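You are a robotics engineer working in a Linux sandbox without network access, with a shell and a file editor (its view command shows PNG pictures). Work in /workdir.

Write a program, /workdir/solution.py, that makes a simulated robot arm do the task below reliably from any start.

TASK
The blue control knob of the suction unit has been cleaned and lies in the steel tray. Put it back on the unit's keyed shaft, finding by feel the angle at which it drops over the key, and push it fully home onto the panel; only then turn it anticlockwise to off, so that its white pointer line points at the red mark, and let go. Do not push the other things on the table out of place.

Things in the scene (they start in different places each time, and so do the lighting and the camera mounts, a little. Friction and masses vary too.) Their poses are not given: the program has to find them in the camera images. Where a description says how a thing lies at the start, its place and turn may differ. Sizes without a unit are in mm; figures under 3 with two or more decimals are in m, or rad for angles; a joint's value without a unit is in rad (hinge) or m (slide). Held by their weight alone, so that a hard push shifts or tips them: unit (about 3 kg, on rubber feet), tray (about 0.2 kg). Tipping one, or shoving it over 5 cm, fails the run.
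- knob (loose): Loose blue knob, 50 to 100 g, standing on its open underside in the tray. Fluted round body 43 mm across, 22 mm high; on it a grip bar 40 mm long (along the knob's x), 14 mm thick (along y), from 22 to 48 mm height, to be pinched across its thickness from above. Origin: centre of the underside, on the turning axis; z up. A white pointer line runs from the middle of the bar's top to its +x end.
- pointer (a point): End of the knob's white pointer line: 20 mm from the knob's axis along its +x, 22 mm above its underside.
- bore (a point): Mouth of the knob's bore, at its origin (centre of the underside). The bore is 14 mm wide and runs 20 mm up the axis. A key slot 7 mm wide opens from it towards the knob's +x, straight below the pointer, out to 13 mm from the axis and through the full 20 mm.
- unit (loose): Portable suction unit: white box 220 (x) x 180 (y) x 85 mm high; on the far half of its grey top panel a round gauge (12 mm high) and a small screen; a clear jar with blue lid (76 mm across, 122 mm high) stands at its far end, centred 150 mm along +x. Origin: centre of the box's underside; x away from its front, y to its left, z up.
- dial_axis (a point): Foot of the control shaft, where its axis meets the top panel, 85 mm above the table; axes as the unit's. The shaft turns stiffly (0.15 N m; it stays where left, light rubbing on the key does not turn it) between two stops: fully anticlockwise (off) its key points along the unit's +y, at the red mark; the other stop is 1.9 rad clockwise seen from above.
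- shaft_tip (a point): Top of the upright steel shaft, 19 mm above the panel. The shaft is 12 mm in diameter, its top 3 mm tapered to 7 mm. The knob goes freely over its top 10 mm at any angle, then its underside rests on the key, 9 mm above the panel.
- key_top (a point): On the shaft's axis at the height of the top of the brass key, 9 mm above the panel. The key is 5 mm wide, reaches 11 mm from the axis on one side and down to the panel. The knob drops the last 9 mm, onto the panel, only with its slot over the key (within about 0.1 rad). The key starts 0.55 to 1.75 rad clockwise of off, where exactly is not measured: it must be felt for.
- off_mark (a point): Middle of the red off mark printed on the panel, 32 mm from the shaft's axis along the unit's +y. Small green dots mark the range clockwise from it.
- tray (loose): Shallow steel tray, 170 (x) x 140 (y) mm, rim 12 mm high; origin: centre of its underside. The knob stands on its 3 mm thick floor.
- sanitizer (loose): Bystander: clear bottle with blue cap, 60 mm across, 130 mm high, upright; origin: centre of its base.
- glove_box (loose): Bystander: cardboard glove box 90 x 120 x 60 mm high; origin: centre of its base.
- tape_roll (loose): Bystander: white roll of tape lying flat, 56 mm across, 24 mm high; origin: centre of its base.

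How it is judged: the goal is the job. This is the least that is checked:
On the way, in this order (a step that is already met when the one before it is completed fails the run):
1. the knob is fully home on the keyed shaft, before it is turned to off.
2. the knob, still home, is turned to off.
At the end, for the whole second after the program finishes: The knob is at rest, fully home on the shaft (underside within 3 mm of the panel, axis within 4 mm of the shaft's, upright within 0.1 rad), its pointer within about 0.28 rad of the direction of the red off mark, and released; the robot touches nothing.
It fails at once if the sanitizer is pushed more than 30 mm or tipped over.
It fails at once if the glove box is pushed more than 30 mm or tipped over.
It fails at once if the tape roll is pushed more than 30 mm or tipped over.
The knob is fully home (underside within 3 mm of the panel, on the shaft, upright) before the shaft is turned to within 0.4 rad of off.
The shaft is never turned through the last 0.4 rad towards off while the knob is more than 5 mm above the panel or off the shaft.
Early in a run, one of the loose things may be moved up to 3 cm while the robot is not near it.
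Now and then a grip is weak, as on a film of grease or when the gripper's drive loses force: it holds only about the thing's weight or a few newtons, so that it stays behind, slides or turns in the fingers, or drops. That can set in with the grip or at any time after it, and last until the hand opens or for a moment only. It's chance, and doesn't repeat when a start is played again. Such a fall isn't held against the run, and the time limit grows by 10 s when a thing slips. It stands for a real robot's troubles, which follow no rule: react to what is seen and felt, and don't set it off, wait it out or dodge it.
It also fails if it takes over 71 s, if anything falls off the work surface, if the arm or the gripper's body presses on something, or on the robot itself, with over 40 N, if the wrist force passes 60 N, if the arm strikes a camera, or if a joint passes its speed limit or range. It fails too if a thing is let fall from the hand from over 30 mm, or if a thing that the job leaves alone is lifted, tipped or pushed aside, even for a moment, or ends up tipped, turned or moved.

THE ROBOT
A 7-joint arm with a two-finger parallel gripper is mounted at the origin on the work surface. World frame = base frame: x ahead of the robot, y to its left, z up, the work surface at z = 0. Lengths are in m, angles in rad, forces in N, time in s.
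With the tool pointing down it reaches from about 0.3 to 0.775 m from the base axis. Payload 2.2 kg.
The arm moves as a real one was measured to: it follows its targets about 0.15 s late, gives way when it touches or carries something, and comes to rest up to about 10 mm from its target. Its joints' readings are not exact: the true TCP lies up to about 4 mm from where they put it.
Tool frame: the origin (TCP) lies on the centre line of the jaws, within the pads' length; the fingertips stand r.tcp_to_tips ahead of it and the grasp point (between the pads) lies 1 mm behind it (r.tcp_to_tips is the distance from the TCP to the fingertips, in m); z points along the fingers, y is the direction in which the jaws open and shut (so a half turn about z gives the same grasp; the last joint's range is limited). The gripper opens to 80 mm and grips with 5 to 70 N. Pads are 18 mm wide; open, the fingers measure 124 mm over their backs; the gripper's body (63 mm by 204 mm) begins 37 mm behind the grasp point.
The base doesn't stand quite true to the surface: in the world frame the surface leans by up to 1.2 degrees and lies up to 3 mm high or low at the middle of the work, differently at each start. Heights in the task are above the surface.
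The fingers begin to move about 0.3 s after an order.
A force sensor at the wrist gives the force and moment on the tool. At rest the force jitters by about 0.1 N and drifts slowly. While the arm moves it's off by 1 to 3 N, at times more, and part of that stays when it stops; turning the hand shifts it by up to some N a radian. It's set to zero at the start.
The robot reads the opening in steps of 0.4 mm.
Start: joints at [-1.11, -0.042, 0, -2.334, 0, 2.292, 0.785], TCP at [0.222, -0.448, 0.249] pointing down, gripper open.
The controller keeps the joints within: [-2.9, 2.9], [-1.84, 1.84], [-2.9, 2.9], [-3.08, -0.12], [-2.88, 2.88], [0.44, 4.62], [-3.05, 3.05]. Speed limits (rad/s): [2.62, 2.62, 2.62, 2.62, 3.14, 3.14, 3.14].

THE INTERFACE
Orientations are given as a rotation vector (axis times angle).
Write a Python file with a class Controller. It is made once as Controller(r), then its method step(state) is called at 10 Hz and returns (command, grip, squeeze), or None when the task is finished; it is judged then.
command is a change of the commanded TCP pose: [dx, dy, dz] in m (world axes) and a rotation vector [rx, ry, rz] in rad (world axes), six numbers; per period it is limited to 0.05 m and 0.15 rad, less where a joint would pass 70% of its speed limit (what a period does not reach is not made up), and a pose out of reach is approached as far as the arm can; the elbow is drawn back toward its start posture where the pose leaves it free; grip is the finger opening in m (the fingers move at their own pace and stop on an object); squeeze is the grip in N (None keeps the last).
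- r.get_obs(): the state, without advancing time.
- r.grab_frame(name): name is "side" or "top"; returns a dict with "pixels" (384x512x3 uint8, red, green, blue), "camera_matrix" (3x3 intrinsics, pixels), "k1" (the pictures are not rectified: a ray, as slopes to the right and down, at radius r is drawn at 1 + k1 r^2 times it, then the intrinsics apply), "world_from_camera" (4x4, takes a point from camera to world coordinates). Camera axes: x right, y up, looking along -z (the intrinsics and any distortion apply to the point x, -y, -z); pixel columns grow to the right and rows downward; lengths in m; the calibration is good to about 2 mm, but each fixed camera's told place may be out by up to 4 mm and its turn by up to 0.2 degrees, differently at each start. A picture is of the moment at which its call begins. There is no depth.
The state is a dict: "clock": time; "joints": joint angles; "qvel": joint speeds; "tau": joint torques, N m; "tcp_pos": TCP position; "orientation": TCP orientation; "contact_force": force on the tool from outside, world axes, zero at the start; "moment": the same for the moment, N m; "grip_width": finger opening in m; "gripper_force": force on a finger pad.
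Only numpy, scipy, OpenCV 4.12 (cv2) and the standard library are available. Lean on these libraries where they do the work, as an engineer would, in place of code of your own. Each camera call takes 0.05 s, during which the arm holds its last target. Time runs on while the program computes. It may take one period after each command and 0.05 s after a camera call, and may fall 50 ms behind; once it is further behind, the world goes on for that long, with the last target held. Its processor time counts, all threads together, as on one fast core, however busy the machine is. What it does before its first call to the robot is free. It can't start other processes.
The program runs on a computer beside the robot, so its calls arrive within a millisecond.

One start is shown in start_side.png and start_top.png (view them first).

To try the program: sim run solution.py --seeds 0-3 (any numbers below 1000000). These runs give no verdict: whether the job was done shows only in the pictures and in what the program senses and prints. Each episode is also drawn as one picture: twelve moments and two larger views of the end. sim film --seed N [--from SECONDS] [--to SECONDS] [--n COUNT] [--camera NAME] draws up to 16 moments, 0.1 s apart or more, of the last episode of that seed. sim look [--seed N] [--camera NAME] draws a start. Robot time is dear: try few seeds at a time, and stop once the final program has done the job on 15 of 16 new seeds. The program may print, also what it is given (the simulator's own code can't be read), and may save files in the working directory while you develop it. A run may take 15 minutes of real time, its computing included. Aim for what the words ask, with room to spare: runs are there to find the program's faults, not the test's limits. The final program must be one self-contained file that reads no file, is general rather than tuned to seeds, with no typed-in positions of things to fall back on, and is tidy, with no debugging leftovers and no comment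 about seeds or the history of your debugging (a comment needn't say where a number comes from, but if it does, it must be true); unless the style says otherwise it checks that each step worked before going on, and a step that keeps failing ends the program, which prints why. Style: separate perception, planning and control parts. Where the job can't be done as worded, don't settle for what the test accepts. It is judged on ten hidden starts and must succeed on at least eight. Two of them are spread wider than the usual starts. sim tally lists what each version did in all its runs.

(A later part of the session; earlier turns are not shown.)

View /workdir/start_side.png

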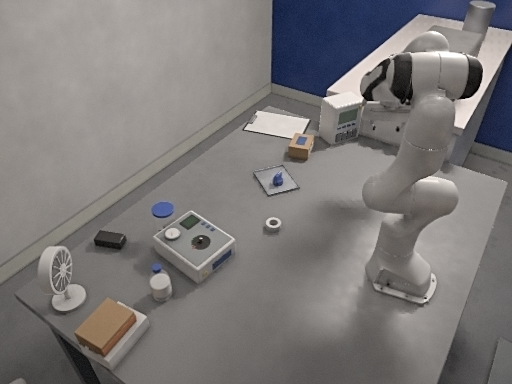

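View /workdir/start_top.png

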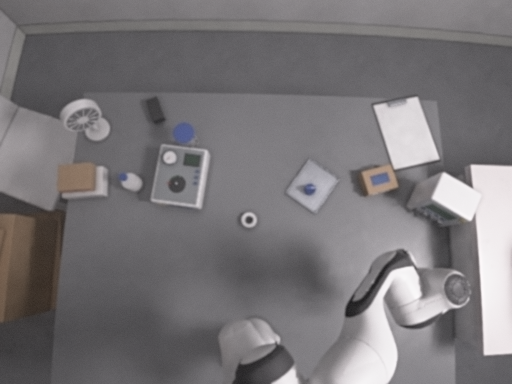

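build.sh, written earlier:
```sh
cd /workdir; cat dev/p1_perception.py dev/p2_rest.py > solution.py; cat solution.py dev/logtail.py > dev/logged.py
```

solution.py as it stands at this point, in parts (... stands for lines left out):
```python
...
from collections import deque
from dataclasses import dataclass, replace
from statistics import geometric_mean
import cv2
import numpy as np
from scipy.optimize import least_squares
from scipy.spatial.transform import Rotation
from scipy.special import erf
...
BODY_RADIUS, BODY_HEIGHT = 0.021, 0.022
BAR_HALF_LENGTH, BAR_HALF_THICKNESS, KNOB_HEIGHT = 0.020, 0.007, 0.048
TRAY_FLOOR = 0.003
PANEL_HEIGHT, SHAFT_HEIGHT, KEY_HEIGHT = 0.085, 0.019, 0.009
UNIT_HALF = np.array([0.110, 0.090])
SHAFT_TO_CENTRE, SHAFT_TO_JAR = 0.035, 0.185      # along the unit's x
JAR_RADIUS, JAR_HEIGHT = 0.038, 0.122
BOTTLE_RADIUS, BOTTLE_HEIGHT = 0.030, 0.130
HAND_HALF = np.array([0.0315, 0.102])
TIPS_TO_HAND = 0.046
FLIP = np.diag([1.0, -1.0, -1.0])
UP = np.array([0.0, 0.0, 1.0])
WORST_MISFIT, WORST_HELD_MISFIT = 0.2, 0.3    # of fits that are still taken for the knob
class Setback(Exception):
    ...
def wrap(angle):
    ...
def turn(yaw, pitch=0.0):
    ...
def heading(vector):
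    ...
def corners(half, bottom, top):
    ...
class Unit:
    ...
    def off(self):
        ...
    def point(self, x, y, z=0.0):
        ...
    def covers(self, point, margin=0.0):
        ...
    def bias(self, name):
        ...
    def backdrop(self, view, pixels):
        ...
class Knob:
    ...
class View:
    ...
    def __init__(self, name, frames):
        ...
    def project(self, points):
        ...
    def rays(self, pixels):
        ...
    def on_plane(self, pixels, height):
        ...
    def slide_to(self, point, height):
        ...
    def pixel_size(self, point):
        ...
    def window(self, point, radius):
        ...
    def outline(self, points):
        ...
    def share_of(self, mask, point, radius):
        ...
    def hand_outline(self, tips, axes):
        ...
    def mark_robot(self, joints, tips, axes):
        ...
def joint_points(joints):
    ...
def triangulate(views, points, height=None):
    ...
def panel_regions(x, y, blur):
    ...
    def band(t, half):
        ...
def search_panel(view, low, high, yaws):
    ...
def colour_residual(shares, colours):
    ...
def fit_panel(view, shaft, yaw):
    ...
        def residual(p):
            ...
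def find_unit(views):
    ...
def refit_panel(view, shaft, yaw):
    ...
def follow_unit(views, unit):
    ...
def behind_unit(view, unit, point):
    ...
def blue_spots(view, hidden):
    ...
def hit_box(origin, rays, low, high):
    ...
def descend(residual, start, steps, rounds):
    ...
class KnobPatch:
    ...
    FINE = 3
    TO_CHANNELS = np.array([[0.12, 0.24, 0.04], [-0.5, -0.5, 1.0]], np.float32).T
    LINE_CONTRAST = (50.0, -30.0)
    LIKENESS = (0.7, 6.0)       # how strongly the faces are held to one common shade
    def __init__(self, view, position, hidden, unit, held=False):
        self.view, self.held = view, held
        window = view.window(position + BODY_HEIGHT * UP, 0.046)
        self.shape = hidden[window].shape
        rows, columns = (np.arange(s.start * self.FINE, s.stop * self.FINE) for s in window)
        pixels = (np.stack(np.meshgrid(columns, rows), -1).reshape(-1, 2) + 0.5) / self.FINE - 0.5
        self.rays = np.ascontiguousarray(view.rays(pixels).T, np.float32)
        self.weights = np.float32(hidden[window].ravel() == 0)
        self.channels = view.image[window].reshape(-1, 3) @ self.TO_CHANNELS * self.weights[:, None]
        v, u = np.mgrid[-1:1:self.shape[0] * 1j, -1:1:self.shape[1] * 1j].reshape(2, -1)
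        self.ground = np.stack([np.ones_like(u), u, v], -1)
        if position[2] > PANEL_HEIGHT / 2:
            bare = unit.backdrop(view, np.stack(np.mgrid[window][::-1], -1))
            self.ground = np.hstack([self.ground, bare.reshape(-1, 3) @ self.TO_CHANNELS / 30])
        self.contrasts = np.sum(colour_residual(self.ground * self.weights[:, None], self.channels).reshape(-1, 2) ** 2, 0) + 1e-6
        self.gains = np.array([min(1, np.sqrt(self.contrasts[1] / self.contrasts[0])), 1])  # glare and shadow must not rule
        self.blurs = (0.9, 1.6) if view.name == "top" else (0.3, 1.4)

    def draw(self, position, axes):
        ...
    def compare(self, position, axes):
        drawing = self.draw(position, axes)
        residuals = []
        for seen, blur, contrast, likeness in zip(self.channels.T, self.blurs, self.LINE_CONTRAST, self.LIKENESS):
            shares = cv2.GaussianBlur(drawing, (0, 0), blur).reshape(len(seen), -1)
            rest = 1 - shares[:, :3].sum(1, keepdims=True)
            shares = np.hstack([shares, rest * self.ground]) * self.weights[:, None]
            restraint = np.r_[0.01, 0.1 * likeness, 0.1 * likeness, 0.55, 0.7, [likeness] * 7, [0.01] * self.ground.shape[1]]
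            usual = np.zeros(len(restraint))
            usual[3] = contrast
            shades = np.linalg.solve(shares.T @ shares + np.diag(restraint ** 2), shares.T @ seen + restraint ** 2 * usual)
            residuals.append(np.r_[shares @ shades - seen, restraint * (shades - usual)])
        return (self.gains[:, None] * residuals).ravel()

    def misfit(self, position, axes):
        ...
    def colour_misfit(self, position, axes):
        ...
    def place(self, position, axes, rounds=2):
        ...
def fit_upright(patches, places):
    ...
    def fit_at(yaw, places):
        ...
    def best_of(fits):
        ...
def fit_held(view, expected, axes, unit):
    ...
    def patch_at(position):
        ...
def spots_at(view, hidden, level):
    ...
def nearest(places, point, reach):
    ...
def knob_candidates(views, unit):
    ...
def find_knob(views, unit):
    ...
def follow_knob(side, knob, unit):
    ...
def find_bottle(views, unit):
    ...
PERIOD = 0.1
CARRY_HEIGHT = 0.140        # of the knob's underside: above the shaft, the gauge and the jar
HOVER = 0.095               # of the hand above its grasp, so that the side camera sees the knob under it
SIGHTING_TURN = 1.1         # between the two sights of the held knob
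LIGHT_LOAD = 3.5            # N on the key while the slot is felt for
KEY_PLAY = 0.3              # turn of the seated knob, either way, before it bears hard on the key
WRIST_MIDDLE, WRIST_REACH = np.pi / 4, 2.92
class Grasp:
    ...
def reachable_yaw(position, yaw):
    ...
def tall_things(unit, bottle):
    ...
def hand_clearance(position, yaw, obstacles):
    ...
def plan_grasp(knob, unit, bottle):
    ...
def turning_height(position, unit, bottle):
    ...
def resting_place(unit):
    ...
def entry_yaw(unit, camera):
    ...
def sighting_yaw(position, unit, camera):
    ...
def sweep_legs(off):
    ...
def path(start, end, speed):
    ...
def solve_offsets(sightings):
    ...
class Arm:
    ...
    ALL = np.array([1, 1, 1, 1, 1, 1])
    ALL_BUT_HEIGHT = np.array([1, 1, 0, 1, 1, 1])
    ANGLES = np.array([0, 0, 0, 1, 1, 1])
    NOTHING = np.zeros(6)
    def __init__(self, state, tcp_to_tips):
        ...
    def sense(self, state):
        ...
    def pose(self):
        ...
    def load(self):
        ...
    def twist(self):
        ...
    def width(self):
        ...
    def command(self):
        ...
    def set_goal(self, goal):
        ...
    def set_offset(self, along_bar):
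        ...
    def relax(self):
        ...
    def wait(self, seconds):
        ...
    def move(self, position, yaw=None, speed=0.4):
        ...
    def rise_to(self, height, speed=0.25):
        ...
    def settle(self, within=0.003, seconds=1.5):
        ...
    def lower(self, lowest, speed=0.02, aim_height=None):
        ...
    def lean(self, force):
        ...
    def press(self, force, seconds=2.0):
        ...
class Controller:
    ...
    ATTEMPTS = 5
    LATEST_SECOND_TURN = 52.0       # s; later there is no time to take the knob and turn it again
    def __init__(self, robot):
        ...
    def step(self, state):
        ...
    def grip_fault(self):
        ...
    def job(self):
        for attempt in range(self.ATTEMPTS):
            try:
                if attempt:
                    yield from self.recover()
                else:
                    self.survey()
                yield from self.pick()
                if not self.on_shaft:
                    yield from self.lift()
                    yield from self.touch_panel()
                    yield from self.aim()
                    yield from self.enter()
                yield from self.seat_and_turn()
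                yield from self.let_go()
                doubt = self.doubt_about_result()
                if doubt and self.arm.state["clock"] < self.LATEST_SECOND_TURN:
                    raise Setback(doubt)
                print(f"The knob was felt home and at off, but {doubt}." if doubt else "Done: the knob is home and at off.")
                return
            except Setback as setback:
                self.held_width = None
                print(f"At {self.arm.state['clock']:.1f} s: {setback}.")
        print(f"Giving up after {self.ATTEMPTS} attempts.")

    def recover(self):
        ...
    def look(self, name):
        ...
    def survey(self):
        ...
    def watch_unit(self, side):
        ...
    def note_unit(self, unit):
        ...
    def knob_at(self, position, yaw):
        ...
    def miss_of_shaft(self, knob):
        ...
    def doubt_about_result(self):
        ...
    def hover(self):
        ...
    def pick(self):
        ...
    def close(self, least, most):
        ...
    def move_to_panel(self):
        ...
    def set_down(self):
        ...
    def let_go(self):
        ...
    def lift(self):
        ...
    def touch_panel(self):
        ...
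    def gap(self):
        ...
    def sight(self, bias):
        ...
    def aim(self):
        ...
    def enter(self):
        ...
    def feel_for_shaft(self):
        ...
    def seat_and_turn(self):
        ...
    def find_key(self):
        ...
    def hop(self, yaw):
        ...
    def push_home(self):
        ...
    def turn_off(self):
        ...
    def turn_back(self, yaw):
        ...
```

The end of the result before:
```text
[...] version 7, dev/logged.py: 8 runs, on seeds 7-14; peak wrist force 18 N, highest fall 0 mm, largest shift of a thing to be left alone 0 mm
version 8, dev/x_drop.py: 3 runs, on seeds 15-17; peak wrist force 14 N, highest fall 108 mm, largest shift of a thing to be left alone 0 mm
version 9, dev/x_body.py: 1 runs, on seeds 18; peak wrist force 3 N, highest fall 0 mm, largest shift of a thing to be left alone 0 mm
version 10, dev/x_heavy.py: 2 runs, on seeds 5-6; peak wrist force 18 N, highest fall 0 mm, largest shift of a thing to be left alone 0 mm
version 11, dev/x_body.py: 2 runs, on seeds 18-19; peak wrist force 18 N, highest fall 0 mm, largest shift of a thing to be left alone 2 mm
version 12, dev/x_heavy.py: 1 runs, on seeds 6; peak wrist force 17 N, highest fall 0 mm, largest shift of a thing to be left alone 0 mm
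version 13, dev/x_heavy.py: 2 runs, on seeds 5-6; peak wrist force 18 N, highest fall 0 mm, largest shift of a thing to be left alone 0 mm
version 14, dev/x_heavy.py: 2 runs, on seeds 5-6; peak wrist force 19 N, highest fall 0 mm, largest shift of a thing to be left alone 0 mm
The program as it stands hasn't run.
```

```bash
cd /workdir && awk 'length>120{print FILENAME":"FNR": "length}' dev/p1_perception.py dev/p2_rest.py; python3 -m pyflakes solution.py 2>&1 | head; python3 - <<'E'
import ast,re,collections
s=open('solution.py').read()
t=ast.parse(s)
names=set()
for n in ast.walk(t):
    if isinstance(n,(ast.FunctionDef,ast.ClassDef)): names.add(n.name)
    if isinstance(n,ast.Name) and isinstance(n.ctx,ast.Store): names.add(n.id)
    if isinstance(n,ast.Attribute) and isinstance(n.ctx,ast.Store): names.add(n.attr)
for n in sorted(names):
    if len(re.findall(r'\b'+n+r'\b',s))<2: print('once',n)
print(re.findall(r'open\(|pickle|np\.load|imread|seed',s))
E
```

```text
dev/p1_perception.py:391: 130
dev/p1_perception.py:392: 124
dev/p1_perception.py:436: 125
dev/p1_perception.py:439: 123
dev/p2_rest.py:316: 124
once Controller
[]
```

```bash
cd /workdir && python3 - <<'E'
p='dev/p1_perception.py'; s=open(p).read()
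def rep(a,b):
    global s
    assert s.count(a)==1,a
    s=s.replace(a,b)
rep("""        self.contrasts = np.sum(colour_residual(self.ground * self.weights[:, None], self.channels).reshape(-1, 2) ** 2, 0) + 1e-6
        self.gains = np.array([min(1, np.sqrt(self.contrasts[1] / self.contrasts[0])), 1])  # glare and shadow must not rule
""","""        unexplained = colour_residual(self.ground * self.weights[:, None], self.channels)
        self.contrasts = np.sum(unexplained.reshape(-1, 2) ** 2, 0) + 1e-6
        # Brightness never weighs more than blueness, so that glare and shadow do not rule the fit.
        self.gains = np.array([min(1, np.sqrt(self.contrasts[1] / self.contrasts[0])), 1])
""")
rep("""            restraint = np.r_[0.01, 0.1 * likeness, 0.1 * likeness, 0.55, 0.7, [likeness] * 7, [0.01] * self.ground.shape[1]]
""","""            restraint = np.r_[0.01, [0.1 * likeness] * 2, 0.55, 0.7, [likeness] * 7, [0.01] * self.ground.shape[1]]
""")
rep("""            shades = np.linalg.solve(shares.T @ shares + np.diag(restraint ** 2), shares.T @ seen + restraint ** 2 * usual)
""","""            normal = shares.T @ shares + np.diag(restraint ** 2)
            shades = np.linalg.solve(normal, shares.T @ seen + restraint ** 2 * usual)
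""")
open(p,'w').write(s)
p='dev/p2_rest.py'; s=open(p).read()
rep("""                print(f"The knob was felt home and at off, but {doubt}." if doubt else "Done: the knob is home and at off.")
""","""                result = f"the knob was felt home and at off, but {doubt}" if doubt else "the knob is home and at off"
                print(f"Finished at {self.arm.state['clock']:.1f} s: {result}.")
""")
open(p,'w').write(s)
E
sh dev/build.sh; awk 'length>120' solution.py; sim run solution.py --seeds 100-103
```

```text
seed 100: ran (35.68 s, 0.98 s of it while the program computed)
  peaks (forces smoothed over 0.04 s; joint_speed as a share of its limit): {'wrist_N': 13.05, 'joint_speed': 0.41}
  printed:
    Finished at 34.2 s: the knob is home and at off.
seed 101: ran (31.77 s, 0.77 s of it while the program computed)
  peaks (forces smoothed over 0.04 s; joint_speed as a share of its limit): {'wrist_N': 14.31, 'joint_speed': 0.4}
  printed:
    Finished at 30.3 s: the knob is home and at off.
seed 102: ran (37.22 s, 0.72 s of it while the program computed)
  peaks (forces smoothed over 0.04 s; joint_speed as a share of its limit): {'wrist_N': 16.14, 'joint_speed': 0.52}
  printed:
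    Finished at 35.7 s: the knob is home and at off.
seed 103: ran (37.54 s, 0.94 s of it while the program computed)
  peaks (forces smoothed over 0.04 s; joint_speed as a share of its limit): {'wrist_N': 17.49, 'joint_speed': 0.46}
  printed:
    Finished at 36.0 s: the knob is home and at off.
seed 100 drawn, picture: /workdir/pics/film_50_100.png
seed 101 drawn, picture: /workdir/pics/film_50_101.png
seed 102 drawn, picture: /workdir/pics/film_50_102.png
seed 103 drawn, picture: /workdir/pics/film_50_103.png
4 run
```

View /workdir/pics/film_50_100.png

View /workdir/pics/film_50_101.png

View /workdir/pics/film_50_102.png

View /workdir/pics/film_50_103.png

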